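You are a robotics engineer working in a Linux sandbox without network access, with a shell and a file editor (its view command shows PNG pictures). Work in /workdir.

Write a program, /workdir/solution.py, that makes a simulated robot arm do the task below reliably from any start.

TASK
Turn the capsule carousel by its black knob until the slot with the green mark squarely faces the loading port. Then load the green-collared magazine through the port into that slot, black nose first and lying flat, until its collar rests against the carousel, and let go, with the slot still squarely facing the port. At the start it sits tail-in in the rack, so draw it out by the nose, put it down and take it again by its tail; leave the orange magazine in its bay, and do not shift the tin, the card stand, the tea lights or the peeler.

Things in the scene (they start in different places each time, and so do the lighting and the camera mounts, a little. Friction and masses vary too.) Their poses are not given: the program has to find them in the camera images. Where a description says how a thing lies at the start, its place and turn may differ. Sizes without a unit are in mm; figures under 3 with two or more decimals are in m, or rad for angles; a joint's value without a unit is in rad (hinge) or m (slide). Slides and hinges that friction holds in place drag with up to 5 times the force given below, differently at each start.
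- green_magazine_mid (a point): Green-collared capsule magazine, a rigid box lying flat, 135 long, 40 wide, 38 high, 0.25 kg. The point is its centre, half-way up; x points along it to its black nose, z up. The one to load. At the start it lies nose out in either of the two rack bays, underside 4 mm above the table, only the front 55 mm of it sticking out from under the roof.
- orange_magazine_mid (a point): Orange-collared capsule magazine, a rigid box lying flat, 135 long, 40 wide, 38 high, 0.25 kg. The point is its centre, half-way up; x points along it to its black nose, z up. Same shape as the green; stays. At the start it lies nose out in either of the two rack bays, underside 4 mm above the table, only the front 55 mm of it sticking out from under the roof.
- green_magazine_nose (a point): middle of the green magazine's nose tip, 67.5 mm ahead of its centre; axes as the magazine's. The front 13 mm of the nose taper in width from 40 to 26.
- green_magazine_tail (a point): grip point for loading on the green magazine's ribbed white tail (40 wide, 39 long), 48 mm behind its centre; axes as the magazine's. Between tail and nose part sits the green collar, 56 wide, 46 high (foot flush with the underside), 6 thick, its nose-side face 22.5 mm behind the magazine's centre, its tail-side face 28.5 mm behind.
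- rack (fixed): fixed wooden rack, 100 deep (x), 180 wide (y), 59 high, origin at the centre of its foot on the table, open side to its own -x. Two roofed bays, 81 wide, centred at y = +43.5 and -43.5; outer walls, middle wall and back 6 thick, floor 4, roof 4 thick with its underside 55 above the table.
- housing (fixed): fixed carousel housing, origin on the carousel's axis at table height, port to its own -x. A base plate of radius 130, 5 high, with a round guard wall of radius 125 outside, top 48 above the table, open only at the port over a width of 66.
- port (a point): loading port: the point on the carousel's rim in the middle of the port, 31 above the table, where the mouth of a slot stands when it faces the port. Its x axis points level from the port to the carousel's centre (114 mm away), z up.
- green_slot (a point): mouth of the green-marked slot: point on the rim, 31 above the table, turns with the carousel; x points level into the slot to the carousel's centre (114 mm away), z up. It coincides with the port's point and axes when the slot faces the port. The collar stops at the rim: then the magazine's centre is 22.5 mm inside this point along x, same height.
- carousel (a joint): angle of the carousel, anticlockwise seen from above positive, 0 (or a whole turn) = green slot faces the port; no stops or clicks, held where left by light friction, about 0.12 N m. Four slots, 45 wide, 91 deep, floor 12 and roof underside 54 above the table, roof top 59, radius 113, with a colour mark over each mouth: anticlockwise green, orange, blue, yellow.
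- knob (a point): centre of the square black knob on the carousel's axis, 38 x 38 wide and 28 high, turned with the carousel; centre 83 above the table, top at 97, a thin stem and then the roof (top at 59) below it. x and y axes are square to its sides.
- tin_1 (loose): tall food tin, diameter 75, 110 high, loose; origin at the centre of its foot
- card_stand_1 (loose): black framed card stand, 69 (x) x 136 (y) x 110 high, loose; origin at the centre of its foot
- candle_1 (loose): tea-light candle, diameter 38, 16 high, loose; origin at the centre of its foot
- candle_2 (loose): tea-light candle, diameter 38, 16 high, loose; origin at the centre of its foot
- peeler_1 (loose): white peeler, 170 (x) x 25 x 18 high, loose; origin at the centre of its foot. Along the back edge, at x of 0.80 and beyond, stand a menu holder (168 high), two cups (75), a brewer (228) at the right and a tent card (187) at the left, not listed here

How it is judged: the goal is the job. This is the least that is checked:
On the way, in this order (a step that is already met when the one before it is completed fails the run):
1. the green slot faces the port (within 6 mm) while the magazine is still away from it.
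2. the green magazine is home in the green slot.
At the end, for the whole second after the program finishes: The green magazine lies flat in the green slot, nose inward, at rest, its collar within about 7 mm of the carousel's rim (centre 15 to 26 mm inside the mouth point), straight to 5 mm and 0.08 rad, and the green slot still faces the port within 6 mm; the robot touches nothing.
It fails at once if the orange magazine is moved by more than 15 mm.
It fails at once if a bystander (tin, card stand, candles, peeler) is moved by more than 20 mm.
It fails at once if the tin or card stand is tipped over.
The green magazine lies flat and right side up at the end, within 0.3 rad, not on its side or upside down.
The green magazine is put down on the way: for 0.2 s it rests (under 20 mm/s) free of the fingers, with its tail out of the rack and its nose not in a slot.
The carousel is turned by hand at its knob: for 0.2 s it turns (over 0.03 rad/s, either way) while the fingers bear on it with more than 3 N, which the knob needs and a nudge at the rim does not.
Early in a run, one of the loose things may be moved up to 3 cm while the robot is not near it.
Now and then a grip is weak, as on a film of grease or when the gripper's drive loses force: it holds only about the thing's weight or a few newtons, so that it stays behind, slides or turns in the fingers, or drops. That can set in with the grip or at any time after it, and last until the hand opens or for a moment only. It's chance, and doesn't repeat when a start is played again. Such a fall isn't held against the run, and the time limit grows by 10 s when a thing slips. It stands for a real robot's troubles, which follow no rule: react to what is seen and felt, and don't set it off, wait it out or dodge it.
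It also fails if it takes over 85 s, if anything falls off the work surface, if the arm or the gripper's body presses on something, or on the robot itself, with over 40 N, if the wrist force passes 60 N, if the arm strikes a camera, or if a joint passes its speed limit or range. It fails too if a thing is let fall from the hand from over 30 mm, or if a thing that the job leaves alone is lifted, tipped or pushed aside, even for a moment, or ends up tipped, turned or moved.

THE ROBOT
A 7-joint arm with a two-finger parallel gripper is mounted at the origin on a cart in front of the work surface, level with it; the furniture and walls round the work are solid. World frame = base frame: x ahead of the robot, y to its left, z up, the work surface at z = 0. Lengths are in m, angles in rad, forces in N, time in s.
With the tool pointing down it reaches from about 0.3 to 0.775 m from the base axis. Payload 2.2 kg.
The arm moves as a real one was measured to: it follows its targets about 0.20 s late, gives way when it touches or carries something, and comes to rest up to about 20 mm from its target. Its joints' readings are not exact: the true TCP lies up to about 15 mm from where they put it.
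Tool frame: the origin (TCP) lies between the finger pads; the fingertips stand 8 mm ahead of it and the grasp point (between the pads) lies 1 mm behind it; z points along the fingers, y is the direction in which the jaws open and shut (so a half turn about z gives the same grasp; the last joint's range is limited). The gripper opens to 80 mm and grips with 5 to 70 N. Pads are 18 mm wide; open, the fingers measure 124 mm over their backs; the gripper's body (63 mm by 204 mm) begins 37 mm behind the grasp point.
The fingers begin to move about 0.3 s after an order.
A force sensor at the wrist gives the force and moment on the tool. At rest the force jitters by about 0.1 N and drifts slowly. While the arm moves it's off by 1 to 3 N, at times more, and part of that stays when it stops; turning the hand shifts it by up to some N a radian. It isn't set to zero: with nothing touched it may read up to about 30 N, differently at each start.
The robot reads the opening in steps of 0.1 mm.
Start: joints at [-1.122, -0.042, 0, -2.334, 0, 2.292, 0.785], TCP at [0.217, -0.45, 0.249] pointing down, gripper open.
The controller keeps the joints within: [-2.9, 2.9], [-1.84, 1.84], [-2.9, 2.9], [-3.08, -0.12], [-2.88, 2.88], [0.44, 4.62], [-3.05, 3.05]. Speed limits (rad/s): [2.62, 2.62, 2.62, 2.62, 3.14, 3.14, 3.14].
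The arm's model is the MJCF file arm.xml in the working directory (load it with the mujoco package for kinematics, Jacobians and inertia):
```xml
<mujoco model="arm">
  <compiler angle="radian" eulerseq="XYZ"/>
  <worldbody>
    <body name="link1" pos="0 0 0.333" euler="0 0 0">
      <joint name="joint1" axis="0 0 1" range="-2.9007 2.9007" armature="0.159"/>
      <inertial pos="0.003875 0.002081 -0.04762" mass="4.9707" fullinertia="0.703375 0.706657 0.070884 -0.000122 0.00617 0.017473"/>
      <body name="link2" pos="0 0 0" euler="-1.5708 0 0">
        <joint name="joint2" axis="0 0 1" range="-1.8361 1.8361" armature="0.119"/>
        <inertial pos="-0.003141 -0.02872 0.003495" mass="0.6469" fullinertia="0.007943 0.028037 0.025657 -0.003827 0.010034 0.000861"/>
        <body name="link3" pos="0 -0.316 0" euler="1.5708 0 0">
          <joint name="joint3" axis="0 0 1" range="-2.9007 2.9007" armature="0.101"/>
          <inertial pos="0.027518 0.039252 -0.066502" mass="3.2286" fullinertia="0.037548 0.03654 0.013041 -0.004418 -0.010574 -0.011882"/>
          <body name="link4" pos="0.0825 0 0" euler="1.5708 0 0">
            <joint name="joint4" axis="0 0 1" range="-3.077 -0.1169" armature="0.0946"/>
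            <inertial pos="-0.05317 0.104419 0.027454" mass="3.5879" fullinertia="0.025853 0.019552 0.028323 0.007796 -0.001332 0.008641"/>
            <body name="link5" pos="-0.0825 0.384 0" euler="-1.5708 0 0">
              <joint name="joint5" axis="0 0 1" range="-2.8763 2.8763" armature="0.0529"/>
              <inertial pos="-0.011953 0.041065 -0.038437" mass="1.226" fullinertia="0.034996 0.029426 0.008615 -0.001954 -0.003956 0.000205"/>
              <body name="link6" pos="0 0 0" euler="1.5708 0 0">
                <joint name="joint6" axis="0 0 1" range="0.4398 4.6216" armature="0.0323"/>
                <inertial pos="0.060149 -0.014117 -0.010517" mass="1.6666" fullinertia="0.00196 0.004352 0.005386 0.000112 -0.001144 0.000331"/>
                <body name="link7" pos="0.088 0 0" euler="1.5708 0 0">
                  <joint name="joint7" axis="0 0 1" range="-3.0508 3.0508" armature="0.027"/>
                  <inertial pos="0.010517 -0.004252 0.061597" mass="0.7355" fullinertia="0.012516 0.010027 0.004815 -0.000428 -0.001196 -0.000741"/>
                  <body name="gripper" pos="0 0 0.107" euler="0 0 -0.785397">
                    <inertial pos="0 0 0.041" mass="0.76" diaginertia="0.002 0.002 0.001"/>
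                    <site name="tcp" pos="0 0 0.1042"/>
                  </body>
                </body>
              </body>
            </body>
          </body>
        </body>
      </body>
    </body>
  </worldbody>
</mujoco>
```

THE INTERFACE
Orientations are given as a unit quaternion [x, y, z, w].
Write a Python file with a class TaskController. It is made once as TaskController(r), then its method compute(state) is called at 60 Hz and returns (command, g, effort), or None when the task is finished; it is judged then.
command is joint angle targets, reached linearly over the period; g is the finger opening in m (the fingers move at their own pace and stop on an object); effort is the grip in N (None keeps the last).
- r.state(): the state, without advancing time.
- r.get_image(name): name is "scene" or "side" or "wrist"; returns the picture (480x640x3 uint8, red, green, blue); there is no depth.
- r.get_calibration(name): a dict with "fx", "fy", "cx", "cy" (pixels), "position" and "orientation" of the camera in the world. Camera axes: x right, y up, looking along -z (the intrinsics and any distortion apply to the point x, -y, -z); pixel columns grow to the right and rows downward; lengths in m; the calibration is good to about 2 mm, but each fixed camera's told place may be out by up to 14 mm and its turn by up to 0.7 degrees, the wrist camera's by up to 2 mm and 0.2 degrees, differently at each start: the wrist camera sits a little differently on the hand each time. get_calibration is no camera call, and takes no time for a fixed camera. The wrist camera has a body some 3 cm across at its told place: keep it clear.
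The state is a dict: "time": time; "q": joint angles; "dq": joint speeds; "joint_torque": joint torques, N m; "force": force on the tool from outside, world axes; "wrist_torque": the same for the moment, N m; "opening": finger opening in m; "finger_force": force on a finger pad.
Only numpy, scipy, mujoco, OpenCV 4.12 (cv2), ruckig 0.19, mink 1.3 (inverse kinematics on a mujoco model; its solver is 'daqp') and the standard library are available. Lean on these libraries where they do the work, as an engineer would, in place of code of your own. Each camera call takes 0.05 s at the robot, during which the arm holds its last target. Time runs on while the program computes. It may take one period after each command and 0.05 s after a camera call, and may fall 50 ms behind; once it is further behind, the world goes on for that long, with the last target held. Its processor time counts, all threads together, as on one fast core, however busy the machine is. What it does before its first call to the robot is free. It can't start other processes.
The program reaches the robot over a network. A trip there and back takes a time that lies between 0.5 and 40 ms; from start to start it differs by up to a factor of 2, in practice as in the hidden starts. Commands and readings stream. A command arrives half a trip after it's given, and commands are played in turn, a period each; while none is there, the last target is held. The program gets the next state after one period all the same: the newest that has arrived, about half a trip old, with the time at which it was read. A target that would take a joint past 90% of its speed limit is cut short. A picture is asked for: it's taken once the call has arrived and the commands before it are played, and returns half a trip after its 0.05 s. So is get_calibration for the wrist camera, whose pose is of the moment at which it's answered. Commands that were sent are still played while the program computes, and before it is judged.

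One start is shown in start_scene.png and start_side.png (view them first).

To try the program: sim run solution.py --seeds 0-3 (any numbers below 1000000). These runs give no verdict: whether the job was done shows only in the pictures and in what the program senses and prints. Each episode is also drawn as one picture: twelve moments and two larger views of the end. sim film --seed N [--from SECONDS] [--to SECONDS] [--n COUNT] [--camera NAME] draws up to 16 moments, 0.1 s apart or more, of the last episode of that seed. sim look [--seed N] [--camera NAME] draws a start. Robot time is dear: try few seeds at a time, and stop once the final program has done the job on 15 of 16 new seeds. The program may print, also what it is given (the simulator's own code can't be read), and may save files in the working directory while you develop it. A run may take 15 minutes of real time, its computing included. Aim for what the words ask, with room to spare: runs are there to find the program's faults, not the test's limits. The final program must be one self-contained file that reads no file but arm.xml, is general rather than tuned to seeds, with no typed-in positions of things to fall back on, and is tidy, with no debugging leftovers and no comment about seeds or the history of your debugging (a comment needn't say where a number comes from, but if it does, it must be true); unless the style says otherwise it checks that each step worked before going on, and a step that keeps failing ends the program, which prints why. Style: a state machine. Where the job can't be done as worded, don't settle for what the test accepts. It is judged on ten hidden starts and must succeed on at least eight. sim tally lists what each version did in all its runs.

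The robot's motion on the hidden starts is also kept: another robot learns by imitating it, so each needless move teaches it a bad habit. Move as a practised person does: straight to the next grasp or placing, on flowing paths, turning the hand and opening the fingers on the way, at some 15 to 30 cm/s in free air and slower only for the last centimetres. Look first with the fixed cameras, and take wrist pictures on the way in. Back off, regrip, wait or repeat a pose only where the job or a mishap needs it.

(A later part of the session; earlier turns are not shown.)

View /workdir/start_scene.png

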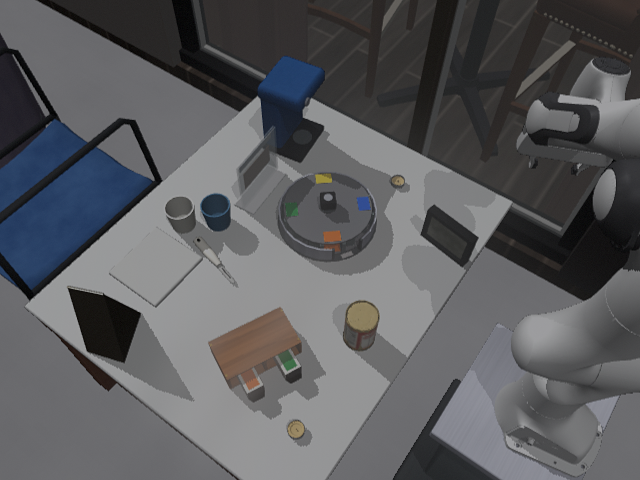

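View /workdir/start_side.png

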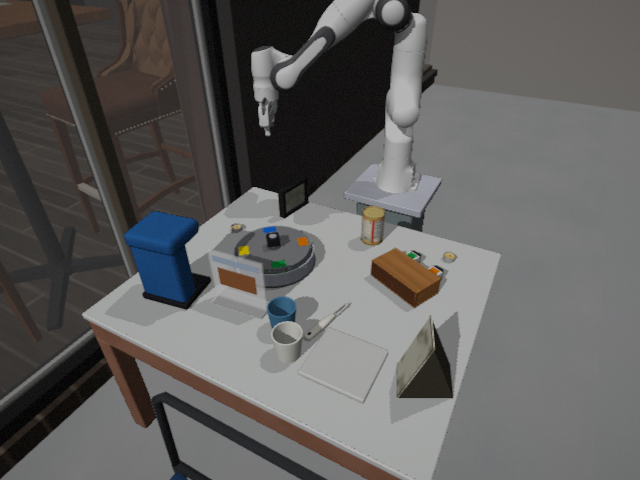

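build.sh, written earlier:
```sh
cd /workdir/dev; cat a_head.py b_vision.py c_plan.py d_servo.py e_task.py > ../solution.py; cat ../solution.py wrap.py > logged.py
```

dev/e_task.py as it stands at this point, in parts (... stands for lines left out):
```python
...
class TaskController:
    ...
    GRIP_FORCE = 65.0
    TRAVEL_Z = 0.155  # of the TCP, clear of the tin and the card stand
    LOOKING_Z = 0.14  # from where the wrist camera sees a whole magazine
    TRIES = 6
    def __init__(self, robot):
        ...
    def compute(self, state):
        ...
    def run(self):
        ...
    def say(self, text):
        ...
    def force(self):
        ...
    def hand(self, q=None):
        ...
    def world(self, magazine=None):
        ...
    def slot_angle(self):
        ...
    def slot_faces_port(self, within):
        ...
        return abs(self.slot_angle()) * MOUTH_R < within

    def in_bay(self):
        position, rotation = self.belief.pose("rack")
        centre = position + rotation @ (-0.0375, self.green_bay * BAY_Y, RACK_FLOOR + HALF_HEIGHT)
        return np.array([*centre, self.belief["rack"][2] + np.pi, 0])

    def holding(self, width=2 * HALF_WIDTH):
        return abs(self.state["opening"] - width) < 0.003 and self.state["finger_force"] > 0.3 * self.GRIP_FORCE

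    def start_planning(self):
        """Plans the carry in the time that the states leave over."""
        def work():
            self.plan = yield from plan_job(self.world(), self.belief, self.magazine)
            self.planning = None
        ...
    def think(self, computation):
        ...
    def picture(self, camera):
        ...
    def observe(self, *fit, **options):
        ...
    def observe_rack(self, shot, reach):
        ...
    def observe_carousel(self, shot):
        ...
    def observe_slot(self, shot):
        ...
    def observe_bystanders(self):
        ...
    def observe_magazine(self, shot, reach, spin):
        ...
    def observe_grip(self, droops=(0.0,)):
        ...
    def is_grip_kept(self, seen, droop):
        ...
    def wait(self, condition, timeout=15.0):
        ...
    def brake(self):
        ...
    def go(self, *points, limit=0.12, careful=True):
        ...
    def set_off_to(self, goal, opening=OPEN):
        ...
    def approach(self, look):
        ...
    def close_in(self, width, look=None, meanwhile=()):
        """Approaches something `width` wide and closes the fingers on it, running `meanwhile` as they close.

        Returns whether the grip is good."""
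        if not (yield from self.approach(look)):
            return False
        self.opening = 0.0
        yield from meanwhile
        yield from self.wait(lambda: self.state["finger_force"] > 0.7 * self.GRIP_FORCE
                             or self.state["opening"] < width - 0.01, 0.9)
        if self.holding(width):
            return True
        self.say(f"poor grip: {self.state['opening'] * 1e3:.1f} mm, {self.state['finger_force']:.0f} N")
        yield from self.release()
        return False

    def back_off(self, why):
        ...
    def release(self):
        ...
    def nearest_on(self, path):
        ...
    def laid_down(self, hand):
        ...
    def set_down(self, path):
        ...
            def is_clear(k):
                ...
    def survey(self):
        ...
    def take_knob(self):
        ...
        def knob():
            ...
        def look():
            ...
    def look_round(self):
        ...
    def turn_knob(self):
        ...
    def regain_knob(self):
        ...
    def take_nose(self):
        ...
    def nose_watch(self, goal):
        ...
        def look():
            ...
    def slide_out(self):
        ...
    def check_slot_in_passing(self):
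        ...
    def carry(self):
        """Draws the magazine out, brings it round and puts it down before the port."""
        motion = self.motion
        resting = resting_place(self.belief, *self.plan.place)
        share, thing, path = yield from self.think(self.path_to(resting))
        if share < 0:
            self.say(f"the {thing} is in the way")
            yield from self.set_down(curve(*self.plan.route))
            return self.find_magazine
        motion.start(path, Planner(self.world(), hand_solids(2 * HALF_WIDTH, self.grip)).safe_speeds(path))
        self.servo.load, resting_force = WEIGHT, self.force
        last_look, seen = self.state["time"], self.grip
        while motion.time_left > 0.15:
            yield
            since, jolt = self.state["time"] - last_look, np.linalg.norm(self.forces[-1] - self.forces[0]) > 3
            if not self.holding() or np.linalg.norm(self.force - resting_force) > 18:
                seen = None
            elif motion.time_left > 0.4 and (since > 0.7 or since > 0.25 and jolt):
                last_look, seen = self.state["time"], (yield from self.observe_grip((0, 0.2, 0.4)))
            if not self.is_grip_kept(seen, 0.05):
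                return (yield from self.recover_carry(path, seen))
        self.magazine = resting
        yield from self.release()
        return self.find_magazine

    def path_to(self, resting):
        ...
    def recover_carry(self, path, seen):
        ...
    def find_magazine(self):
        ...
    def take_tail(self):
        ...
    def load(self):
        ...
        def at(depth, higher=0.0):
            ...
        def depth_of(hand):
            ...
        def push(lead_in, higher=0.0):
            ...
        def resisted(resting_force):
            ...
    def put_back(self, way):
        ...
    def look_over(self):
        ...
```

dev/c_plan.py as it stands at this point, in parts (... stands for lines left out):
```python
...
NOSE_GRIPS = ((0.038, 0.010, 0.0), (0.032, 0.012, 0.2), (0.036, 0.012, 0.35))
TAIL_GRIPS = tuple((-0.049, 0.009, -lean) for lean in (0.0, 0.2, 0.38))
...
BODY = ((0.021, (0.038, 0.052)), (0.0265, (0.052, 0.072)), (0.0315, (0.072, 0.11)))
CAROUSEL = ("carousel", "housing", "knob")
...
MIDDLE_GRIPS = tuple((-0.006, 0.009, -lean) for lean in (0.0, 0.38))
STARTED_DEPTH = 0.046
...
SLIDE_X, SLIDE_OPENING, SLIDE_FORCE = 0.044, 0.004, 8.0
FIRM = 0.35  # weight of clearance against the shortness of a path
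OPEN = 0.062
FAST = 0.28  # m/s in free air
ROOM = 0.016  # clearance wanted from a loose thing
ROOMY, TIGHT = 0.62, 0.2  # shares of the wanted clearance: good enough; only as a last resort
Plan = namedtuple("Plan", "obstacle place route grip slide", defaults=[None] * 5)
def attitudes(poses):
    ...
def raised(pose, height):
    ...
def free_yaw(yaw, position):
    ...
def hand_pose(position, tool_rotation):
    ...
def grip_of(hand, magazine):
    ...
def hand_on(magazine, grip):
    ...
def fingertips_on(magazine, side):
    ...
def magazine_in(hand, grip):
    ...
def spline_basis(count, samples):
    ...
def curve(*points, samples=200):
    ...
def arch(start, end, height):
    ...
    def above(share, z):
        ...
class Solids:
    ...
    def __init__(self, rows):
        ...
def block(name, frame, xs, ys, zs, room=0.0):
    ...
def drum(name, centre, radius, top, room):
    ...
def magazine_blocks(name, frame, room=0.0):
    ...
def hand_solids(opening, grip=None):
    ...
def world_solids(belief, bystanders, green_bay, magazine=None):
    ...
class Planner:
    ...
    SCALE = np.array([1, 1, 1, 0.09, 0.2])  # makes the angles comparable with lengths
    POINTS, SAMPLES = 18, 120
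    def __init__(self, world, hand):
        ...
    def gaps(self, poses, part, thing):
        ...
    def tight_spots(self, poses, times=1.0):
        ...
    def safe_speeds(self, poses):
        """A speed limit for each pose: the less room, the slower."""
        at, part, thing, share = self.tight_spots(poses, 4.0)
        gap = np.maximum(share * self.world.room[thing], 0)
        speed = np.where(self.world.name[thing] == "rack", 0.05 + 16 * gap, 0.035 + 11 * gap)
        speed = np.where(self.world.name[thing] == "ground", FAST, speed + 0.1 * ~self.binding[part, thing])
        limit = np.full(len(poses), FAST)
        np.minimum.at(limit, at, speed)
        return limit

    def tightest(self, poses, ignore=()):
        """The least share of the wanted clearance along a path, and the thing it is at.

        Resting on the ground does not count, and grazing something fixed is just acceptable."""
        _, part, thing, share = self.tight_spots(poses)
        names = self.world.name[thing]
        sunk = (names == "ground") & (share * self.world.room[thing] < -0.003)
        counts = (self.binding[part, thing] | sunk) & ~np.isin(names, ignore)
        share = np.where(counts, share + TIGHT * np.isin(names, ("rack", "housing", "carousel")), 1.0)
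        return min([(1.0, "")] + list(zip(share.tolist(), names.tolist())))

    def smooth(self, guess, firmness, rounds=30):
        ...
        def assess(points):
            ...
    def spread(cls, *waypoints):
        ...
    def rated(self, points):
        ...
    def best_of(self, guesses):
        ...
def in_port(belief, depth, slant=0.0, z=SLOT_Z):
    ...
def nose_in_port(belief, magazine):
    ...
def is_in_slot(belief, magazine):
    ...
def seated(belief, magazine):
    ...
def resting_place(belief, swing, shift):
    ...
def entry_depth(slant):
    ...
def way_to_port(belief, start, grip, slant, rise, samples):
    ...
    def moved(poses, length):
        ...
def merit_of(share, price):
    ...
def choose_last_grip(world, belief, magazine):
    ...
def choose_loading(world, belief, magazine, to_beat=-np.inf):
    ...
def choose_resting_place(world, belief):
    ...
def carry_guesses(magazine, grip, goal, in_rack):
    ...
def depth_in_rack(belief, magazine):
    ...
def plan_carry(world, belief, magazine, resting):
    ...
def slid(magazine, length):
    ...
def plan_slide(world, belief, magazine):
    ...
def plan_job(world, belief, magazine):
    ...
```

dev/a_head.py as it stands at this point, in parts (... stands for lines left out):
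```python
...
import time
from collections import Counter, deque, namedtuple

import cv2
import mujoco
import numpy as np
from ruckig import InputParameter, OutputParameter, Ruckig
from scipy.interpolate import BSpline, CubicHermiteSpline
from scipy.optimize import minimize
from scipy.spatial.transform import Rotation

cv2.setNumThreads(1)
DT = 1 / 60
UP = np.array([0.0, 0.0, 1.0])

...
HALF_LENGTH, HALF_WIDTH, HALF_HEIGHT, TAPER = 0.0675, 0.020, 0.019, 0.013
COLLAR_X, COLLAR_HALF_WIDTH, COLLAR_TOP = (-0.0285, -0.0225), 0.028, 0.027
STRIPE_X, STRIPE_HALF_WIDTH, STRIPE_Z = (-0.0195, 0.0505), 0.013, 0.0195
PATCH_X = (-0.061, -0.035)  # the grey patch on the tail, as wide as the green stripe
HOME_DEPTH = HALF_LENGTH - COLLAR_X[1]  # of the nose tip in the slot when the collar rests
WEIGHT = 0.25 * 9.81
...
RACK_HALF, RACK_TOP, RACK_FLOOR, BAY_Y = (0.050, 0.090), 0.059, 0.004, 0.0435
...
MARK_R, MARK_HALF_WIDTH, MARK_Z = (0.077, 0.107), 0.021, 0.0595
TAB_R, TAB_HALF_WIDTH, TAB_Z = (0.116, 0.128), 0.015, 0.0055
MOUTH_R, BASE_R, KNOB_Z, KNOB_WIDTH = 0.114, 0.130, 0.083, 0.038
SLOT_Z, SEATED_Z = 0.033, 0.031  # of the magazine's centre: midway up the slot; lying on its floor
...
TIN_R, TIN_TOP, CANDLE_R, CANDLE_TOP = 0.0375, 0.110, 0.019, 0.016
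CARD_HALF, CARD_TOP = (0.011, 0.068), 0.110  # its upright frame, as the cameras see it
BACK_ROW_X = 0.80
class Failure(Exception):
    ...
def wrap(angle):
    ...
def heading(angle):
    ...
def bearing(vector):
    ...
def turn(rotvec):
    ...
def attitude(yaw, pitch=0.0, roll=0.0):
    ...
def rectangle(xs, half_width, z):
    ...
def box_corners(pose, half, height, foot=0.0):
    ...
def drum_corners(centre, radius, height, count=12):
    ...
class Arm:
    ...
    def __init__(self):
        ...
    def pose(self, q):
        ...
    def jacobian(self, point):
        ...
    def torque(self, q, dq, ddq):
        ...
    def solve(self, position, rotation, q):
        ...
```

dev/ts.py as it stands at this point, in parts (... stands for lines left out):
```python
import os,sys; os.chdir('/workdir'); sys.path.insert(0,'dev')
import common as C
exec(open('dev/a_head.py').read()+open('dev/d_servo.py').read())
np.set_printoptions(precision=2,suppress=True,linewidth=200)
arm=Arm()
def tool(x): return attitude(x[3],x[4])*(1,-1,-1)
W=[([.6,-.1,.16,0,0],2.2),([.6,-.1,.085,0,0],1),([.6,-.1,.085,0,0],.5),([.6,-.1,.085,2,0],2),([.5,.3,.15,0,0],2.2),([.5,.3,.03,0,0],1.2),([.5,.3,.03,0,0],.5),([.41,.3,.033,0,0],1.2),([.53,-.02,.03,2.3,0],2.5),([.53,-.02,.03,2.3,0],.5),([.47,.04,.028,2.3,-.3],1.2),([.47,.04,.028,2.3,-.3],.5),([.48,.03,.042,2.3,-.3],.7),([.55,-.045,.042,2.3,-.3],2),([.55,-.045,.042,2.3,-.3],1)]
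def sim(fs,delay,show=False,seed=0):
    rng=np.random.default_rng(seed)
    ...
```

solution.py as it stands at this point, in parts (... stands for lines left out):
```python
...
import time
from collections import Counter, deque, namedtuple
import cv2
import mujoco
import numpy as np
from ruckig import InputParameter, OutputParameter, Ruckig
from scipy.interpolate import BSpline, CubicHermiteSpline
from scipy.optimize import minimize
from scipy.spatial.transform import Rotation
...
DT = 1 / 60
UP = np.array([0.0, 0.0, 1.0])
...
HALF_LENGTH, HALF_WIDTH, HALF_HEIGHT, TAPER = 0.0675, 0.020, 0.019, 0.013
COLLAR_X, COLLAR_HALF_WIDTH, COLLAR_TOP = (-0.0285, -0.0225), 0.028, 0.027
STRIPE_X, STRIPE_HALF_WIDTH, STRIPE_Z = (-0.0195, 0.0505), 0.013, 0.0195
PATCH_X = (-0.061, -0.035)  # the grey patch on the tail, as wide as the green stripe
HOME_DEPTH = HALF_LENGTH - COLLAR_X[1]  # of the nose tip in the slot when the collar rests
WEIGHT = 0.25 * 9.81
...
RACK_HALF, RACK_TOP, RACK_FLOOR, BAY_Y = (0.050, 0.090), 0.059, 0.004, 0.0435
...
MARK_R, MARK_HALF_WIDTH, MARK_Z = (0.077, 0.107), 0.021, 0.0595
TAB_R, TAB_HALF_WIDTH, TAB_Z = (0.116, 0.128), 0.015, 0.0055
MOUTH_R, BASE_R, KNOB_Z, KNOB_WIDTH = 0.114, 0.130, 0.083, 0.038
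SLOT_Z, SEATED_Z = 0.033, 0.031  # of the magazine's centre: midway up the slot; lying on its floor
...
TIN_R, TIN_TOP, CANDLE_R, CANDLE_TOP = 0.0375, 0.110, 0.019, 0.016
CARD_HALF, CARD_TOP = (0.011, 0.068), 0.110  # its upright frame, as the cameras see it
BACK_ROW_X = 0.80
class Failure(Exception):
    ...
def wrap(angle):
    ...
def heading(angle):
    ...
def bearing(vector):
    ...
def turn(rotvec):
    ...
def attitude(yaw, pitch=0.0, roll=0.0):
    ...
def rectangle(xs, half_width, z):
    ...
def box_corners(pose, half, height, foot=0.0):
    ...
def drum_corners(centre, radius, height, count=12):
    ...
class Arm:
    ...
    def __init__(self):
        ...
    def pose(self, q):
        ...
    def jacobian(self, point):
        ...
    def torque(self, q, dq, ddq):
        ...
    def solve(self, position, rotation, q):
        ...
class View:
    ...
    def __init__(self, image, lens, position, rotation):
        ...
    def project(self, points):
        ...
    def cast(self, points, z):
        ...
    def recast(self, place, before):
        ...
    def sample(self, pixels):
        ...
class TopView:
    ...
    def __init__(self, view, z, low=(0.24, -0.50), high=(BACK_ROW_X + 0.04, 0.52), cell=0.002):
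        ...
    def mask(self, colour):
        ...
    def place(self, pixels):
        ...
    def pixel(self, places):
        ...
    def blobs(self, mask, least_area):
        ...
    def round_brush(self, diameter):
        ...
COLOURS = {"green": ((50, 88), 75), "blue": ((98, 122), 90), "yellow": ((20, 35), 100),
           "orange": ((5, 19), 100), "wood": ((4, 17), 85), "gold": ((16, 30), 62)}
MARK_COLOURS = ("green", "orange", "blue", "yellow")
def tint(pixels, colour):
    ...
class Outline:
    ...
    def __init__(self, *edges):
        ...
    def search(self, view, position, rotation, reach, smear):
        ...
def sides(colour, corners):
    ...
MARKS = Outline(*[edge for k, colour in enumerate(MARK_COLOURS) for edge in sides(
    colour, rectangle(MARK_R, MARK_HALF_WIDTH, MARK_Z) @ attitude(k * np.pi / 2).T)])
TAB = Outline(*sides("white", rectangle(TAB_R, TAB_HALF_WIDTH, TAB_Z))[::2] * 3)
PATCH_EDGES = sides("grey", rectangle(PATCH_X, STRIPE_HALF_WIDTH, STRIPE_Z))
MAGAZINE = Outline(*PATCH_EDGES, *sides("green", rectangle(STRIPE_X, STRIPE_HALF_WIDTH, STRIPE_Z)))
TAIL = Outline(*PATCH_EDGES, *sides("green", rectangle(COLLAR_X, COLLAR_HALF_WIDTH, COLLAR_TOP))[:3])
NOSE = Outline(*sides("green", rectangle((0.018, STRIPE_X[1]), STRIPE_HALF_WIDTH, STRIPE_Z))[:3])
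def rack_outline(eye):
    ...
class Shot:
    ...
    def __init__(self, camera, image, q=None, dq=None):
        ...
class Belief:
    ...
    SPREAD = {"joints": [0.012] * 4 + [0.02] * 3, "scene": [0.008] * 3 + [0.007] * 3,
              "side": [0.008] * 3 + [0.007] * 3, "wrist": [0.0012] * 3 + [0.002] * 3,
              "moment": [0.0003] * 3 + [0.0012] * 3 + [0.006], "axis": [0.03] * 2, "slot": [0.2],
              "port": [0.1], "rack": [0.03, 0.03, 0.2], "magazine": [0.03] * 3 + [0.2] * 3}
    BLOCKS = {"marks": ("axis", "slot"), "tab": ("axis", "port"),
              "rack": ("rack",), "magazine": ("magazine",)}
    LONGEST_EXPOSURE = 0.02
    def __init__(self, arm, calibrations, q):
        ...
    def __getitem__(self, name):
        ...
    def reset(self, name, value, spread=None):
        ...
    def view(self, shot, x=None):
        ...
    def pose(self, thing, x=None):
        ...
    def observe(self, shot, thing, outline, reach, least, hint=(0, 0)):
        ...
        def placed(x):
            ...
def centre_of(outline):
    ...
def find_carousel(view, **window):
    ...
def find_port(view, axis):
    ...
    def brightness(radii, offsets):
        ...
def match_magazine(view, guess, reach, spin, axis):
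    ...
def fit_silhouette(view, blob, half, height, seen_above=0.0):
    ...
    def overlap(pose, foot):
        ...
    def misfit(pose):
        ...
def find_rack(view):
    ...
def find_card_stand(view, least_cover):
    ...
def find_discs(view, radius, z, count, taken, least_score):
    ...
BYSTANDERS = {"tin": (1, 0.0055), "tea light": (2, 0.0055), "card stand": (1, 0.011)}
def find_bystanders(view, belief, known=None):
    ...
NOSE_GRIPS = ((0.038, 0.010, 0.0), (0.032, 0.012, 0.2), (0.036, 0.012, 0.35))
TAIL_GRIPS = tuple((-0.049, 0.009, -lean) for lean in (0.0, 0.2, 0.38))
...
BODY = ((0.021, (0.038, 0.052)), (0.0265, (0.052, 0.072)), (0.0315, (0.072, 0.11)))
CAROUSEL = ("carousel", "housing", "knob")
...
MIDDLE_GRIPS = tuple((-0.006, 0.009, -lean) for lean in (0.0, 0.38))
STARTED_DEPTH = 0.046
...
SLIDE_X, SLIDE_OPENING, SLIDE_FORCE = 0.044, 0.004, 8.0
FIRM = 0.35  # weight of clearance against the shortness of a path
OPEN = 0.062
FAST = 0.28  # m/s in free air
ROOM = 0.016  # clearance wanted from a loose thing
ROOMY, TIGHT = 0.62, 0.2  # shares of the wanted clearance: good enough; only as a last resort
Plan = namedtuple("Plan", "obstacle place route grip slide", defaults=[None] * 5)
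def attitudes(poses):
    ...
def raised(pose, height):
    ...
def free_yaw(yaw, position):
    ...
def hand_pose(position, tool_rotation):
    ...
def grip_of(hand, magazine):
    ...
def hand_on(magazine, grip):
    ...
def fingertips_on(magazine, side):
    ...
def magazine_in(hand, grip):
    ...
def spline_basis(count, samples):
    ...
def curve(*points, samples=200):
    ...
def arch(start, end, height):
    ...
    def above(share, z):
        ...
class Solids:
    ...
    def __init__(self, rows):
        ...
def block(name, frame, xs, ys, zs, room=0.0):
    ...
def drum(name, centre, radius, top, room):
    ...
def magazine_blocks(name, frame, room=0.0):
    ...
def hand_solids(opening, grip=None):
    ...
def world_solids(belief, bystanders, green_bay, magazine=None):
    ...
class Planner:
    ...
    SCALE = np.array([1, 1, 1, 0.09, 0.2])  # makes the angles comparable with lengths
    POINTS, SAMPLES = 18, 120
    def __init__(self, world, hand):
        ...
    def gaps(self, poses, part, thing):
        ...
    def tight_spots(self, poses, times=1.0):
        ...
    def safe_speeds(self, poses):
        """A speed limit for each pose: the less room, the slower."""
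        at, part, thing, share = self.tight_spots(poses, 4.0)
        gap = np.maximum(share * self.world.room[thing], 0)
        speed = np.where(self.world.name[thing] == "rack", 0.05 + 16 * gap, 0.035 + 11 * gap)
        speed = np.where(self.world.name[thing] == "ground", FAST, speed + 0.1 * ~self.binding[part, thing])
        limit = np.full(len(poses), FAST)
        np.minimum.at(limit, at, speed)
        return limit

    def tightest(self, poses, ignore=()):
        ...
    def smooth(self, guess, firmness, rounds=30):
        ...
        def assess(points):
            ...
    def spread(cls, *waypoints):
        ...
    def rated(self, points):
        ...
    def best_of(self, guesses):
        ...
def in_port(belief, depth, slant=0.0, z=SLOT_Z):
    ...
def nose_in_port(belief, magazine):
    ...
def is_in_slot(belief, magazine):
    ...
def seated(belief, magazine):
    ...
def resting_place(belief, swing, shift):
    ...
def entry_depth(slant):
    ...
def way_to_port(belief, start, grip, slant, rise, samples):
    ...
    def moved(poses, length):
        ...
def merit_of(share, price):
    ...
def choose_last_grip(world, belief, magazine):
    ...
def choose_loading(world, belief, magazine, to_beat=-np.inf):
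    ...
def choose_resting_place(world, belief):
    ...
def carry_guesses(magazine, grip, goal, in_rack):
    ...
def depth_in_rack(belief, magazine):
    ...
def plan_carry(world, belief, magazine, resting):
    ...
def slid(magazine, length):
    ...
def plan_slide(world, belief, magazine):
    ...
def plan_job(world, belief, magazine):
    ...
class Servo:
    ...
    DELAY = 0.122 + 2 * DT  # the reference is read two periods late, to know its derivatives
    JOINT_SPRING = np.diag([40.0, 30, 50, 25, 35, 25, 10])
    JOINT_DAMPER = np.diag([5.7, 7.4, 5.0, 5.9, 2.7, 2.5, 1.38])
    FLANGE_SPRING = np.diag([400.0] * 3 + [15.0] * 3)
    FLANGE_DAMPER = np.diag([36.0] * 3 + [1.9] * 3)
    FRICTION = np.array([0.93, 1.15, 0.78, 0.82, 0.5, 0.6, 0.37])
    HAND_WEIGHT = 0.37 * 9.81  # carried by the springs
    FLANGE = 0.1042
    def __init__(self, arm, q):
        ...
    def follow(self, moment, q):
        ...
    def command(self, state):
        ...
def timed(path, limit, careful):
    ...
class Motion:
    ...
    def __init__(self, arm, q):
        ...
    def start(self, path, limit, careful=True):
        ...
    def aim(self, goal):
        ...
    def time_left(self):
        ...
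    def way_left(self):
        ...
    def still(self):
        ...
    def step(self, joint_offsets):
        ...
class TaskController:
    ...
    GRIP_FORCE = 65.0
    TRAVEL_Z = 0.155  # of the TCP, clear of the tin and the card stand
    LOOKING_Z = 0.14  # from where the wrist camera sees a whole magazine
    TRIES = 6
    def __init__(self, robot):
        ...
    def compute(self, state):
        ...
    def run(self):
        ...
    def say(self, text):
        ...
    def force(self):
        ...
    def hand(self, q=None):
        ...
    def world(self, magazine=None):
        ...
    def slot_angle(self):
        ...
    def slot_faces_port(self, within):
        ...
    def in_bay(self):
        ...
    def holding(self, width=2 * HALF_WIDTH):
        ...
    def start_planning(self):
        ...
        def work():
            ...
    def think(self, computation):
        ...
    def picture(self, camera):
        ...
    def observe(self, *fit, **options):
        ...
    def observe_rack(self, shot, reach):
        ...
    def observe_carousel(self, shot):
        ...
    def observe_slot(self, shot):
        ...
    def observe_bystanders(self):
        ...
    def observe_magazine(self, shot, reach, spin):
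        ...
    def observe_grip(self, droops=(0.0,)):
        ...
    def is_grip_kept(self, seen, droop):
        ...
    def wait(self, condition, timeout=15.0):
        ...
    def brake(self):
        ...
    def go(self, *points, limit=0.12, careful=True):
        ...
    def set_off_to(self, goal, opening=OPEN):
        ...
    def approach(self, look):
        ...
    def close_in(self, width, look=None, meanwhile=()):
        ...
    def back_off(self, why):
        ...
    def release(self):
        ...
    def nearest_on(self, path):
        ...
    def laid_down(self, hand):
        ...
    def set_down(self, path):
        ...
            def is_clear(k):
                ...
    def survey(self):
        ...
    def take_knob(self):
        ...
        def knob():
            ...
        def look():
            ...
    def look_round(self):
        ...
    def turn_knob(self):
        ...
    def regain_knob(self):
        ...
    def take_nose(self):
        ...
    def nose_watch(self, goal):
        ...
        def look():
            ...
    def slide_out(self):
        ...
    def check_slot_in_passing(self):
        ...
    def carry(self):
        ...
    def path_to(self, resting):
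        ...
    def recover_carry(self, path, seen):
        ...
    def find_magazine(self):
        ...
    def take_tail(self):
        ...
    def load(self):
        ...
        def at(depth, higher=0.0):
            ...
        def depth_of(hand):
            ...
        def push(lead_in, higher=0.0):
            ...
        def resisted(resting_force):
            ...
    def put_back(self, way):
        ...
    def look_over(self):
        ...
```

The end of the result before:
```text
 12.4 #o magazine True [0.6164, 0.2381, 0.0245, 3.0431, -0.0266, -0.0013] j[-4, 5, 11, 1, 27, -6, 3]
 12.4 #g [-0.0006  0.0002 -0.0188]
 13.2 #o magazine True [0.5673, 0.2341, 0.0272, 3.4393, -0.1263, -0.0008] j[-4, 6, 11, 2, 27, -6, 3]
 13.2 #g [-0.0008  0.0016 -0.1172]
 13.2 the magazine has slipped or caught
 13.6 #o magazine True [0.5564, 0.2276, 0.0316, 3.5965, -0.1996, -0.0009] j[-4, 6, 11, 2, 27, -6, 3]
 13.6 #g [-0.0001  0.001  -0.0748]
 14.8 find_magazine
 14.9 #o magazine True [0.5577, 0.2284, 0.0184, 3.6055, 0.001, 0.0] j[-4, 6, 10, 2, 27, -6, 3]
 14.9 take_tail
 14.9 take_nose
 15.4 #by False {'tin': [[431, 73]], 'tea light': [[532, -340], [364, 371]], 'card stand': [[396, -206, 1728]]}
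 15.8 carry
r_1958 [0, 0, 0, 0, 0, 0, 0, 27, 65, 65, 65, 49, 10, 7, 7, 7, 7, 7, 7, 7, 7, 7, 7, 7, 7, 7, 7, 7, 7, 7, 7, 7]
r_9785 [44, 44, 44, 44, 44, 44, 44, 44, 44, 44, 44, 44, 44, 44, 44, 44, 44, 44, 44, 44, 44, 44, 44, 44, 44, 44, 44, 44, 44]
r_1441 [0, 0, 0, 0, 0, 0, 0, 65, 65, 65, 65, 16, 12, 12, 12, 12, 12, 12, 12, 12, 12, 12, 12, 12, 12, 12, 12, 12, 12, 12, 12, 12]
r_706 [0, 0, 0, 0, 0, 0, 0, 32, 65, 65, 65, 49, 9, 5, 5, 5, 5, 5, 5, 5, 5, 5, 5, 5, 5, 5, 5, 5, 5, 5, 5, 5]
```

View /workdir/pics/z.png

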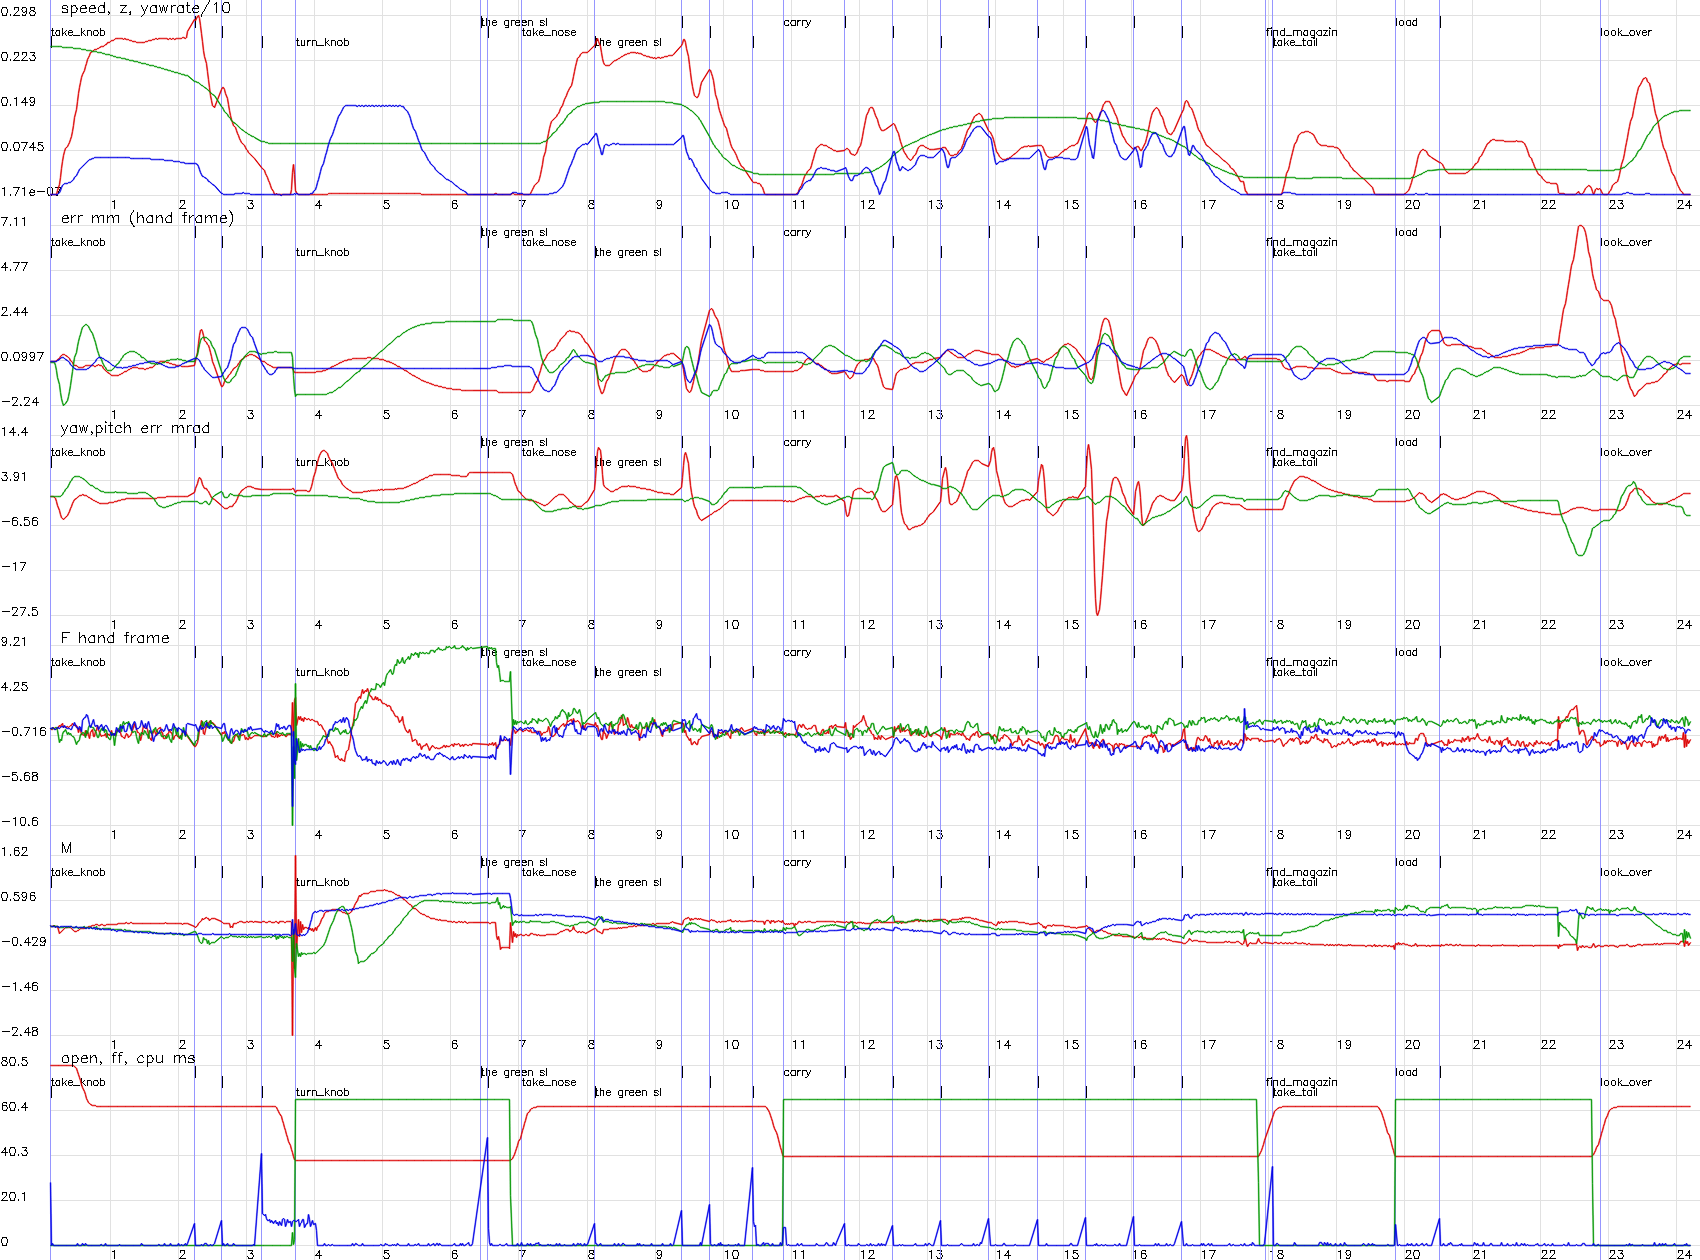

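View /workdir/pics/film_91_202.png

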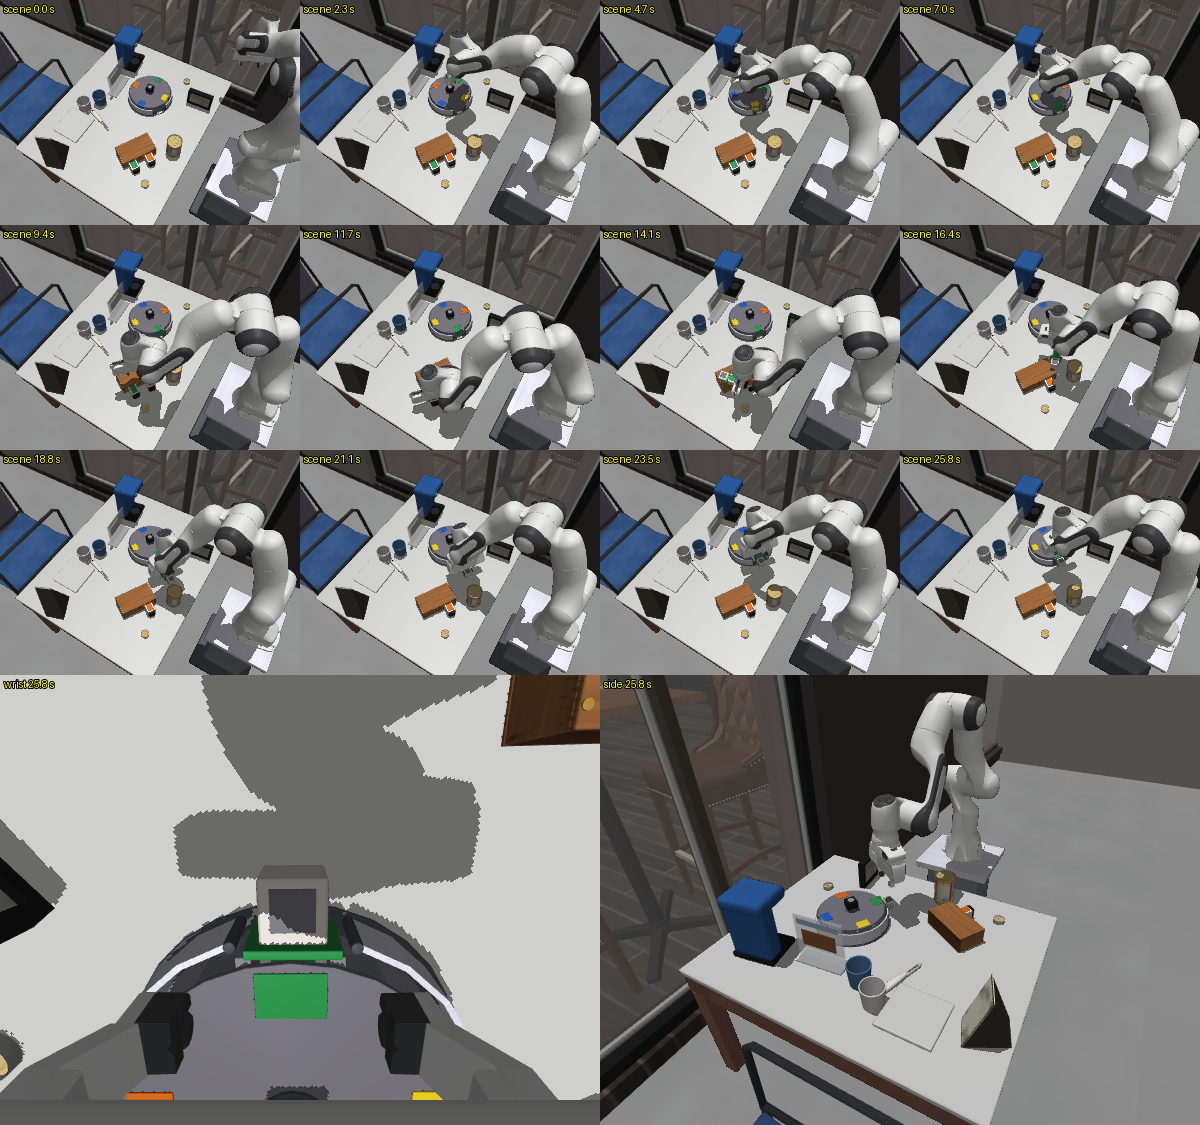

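```bash
cd /workdir/dev; python - <<'E'
import pickle,numpy as np,glob,os,itertools
for f in sorted(glob.glob('/workdir/data/r_*.pkl'),key=os.path.getmtime):
    D=pickle.load(open(f,'rb')); L=D['log']; o=[]
    for k,g in itertools.groupby(L,key=lambda l:round(l[0]['finger_force']/4)*4):
        g=list(g)
        if k>0 and len(g)>3: o.append('%.1f-%.1f:%d'%(g[0][0]['time'],g[-1][0]['time'],g[len(g)//2][0]['finger_force']))
    print(f[-11:-4],*o,'| slips',[round(t,1) for t,m in D['msg'] if 'slip' in m])
E
```

```text
/r_7349 3.4-6.1:65 9.6-14.6:64 16.2-19.6:64 | slips []
/r_2328 3.8-6.9:65 12.3-18.6:64 20.6-23.5:64 | slips []
r_16305 3.7-7.0:65 10.8-13.1:64 13.3-15.8:64 16.7-18.1:64 20.2-23.1:64 | slips [14.1]
/r_3425 3.8-6.4:65 10.6-10.7:64 10.8-11.9:10 12.8-17.5:64 19.4-22.3:64 | slips []
/r_7568 3.6-6.2:65 10.3-16.9:64 17.9-19.4:64 21.7-24.7:64 | slips [11.9]
/r_5426 4.4-7.7:65 11.2-14.5:64 16.2-19.4:64 | slips []
/r_6407 3.9-6.4:65 9.6-14.1:64 15.9-18.6:64 20.1-22.6:64 | slips []
r_10982 3.9-6.5:64 10.1-16.0:64 18.6-23.7:64 | slips []
/r_5863 3.7-7.0:64 10.5-14.2:64 16.2-18.6:64 20.1-22.5:64 | slips []
/r_3268 3.5-6.2:65 9.8-15.0:64 17.0-19.8:64 21.3-23.8:64 | slips []
r_14774 3.8-6.9:65 11.2-14.3:64 16.8-23.2:64 | slips [12.8]
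r_14776 3.9-7.1:65 10.4-17.4:64 19.0-21.4:64 23.4-23.6:64 23.7-24.0:12 26.9-29.0:64 | slips []
r_16990 3.7-6.0:65 9.7-14.0:64 16.1-19.0:64 | slips []
/r_6162 4.6-8.0:64 | slips []
/r_2921 4.4-8.2:64 12.1-16.4:64 18.4-21.3:64 | slips []
/r_1441 3.6-6.0:65 9.8-10.0:64 10.1-11.2:11 12.3-16.9:64 18.6-21.5:64 | slips [10.1]
a/r_706 4.1-7.8:65 11.9-12.1:64 12.2-13.3:4 14.3-18.9:64 20.7-23.6:64 | slips [12.1]
/r_6094 4.5-8.0:65 12.1-12.9:3 13.0-13.8:3 19.0-23.6:64 26.0-30.7:64 | slips []
/r_9623 3.7-6.9:65 10.9-17.8:64 19.9-22.7:64 | slips []
/r_1958 3.6-6.9:65 10.7-10.8:64 10.9-12.1:7 13.3-18.9:64 20.6-23.5:64 | slips [10.9]
/r_9785 4.3-7.9:64 11.6-11.8:64 11.8-14.7:44 15.8-18.8:64 20.9-24.2:64 | slips [13.2]
```

```bash
cd /workdir/dev; python - <<'E'
s=open('e_task.py').read()
s=s.replace('''    def holding(self, width=2 * HALF_WIDTH):
        return abs(self.state["opening"] - width) < 0.003 and self.state["finger_force"] > 0.3 * self.GRIP_FORCE
''','''    def holding(self, width=2 * HALF_WIDTH, share=0.3):
        """Whether the fingers press on something that wide with at least a share of the force ordered."""
        return abs(self.state["opening"] - width) < 0.003 and self.state["finger_force"] > share * self.GRIP_FORCE
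''')
s=s.replace("if not self.holding() or np.linalg.norm(self.force - resting_force) > 18","if not self.holding(share=0.8) or np.linalg.norm(self.force - resting_force) > 18")
s=s.replace('self.state["finger_force"] > 0.7 * self.GRIP_FORCE','self.state["finger_force"] > 0.85 * self.GRIP_FORCE')
open('e_task.py','w').write(s)
s=open('c_plan.py').read()
a=s.index('        speed = np.where(self.world.name[thing] == "ground", FAST'); b=s.index('    def tightest')
s=s[:a]+'''        limit = np.full(len(poses), FAST)
        np.minimum.at(limit, at, np.where(self.binding[part, thing], speed, FAST))
        return grey_opening(limit, len(poses) // 8 + 1)  # no spurts between two tight spots

'''+s[b:]
open('c_plan.py','w').write(s)
s=open('a_head.py').read()
s=s.replace("from scipy.optimize","from scipy.ndimage import grey_opening\nfrom scipy.optimize")
open('a_head.py','w').write(s)
E
sh build.sh; cat > tt.py <<'E'
exec(open('tp.py').read().split('def draw')[0]); exec(open('dev/d_servo.py').read())
P_=[]
for n in range(64,81,2):
    l=L[n]; B=Belief(arm,{k:d[k][1] for k in ('scene','side','wrist')},d['state']['q'])
    for k in('axis','port','rack'): B.reset(k,l[k])
    P,R=B.pose('rack'); bay=np.sign(((l['mag'][:3]-P)@R)[1]); W=world_solids(B,l['by'],bay); p=run(plan_job(W,B,l['mag'][:5]))
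    if p.grip is None: continue
    path=curve(*p.route); tr=timed(path,Planner(W,hand_solids(.04,p.grip)).safe_speeds(path),True); v=np.diff(tr,axis=0)/DT
    Y=np.zeros((420,3)); k=min(420,len(v)); Y[:k]=np.c_[np.linalg.norm(v[:,:3],axis=1),abs(v[:,3])/10,tr[1:,2]][:k]; P_.append((str(n),Y))
C.plot('z',np.arange(420)*DT,P_,W=1000,H=140)
E
python tt.py
```

View /workdir/pics/z.png

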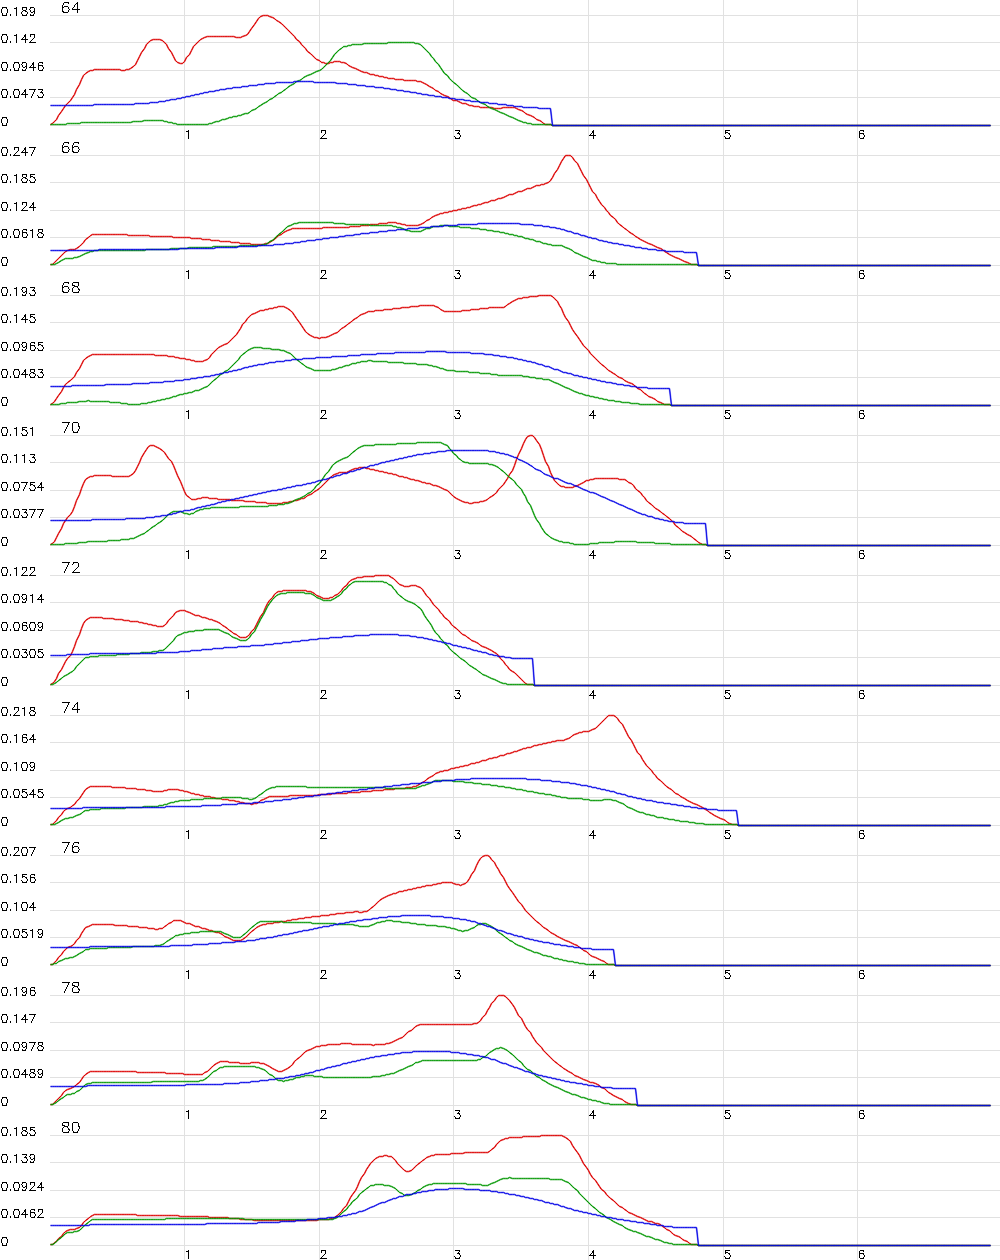

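```bash
cd /workdir/dev; sed -i 's/0.05 + 16 \* gap, 0.035 + 11 \* gap/0.08 + 22 * gap, 0.045 + 14 * gap/' c_plan.py; sh build.sh; cd ..; sim run solution.py --seeds 300-303; sim tally | tail -1
```

```text
seed 300: ran (22.22 s)
  peaks (forces smoothed over 0.04 s; joint_speed as a share of its limit): {'wrist_N': 10.32, 'joint_speed': 0.59}
  printed:
      0.0 s  survey
      0.1 s  take_knob
      3.6 s  turn_knob
      6.2 s  the green slot is +0.8 mm from the port
      6.7 s  take_nose
      7.8 s  the green slot is +1.7 mm from the port
     10.6 s  carry
     15.1 s  find_magazine
     15.1 s  take_tail
     16.6 s  load
     19.7 s  look_over
     20.9 s  the collar is 1.6 mm from the rim
     20.9 s  the green slot is +1.9 mm from the port
     20.9 s  done
seed 301: ran (7.69 s)
  peaks (forces smoothed over 0.04 s; joint_speed as a share of its limit): {'wrist_N': 6.71, 'joint_speed': 0.47}
  printed:
      0.0 s  survey
      0.1 s  take_knob
      3.4 s  turn_knob
      5.6 s  the green slot is +0.6 mm from the port
      6.2 s  take_nose
      6.2 s  gave up: the card stand leaves no room to bring the magazine into the port
seed 302: ran (22.38 s)
  peaks (forces smoothed over 0.04 s; joint_speed as a share of its limit): {'wrist_N': 9.46, 'joint_speed': 0.59}
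  printed:
      0.0 s  survey
      0.1 s  take_knob
      4.1 s  turn_knob
      6.4 s  the green slot is -1.9 mm from the port
      7.0 s  take_nose
      8.1 s  the green slot is -1.3 mm from the port
     10.6 s  carry
     14.9 s  find_magazine
     15.0 s  take_tail
     16.8 s  load
     19.8 s  look_over
     21.1 s  the collar is 0.9 mm from the rim
     21.1 s  the green slot is -1.4 mm from the port
     21.1 s  done
seed 303: ran (25.05 s)
  peaks (forces smoothed over 0.04 s; joint_speed as a share of its limit): {'wrist_N': 11.46, 'joint_speed': 0.6}
  printed:
      0.0 s  survey
      0.1 s  take_knob
      3.1 s  turn_knob
      5.5 s  the green slot is +0.7 mm from the port
      6.1 s  take_nose
      7.2 s  the green slot is +0.5 mm from the port
      9.8 s  carry
     14.4 s  find_magazine
     14.4 s  take_tail
     16.0 s  load
     18.5 s  find_magazine
     18.6 s  take_tail
     19.9 s  load
     22.3 s  look_over
     23.7 s  the collar is 1.1 mm from the rim
     23.7 s  the green slot is +0.6 mm from the port
     23.7 s  done
seed 300 drawn, picture: /workdir/pics/film_95_300.png
seed 301 drawn, picture: /workdir/pics/film_95_301.png
seed 302 drawn, picture: /workdir/pics/film_95_302.png
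seed 303 drawn, picture: /workdir/pics/film_95_303.png
4 run
version 13, solution.py as it stands: 4 runs, on seeds 300-303; peak wrist force 12 N, highest fall 0 mm, largest shift of a thing to be left alone 0 mm
```

View /workdir/pics/film_95_301.png

```bash
cd /workdir; sim look --seed 301 --camera scene; sim look --seed 301 --camera side
```

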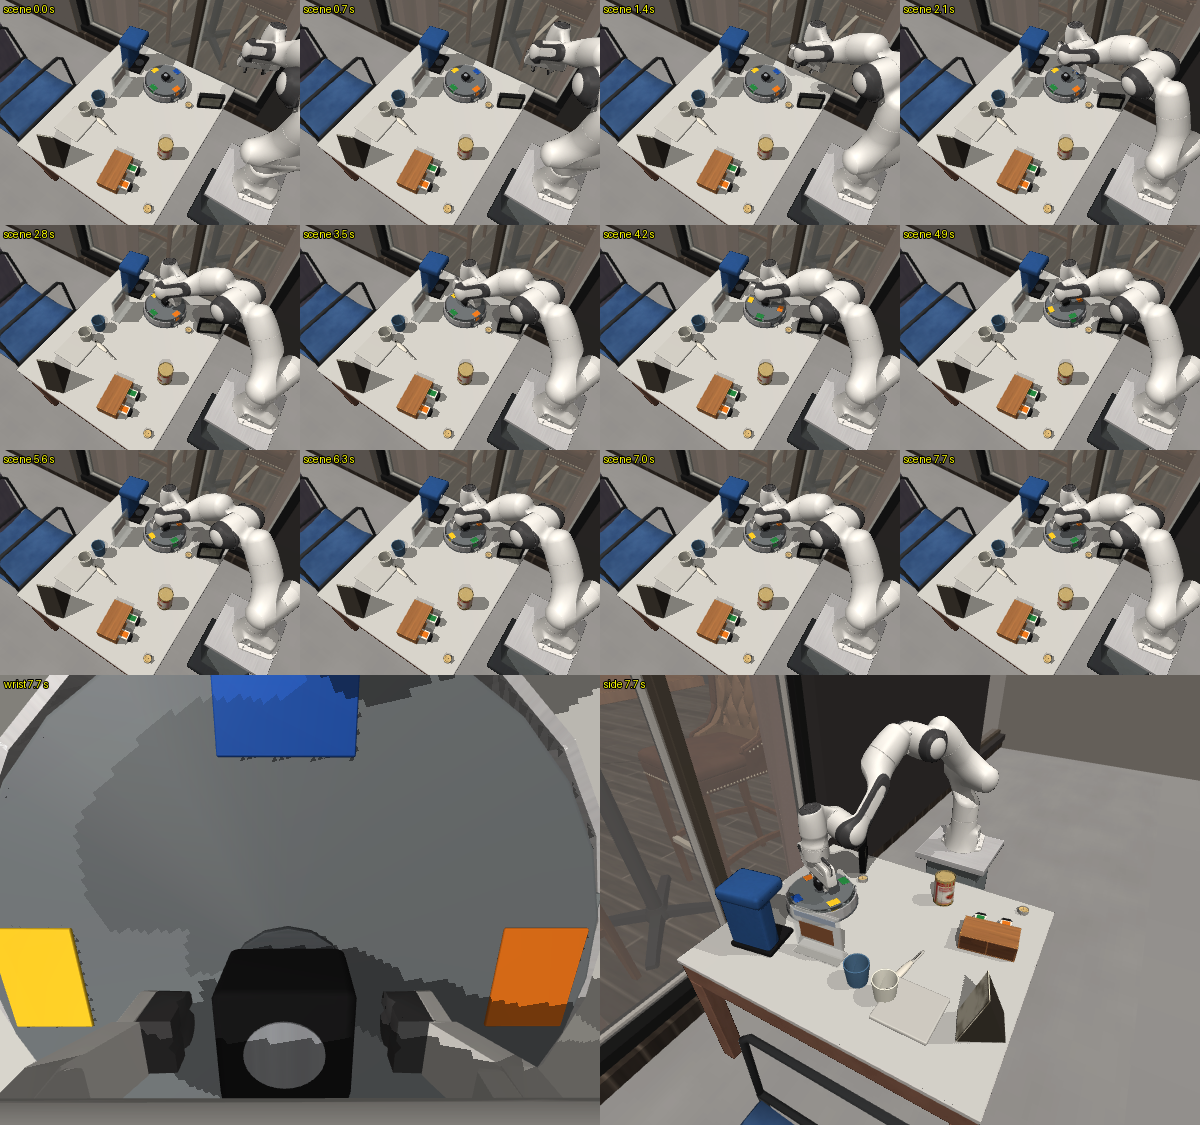

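```text
picture: /workdir/pics/look_5.png
picture: /workdir/pics/look_6.png
```

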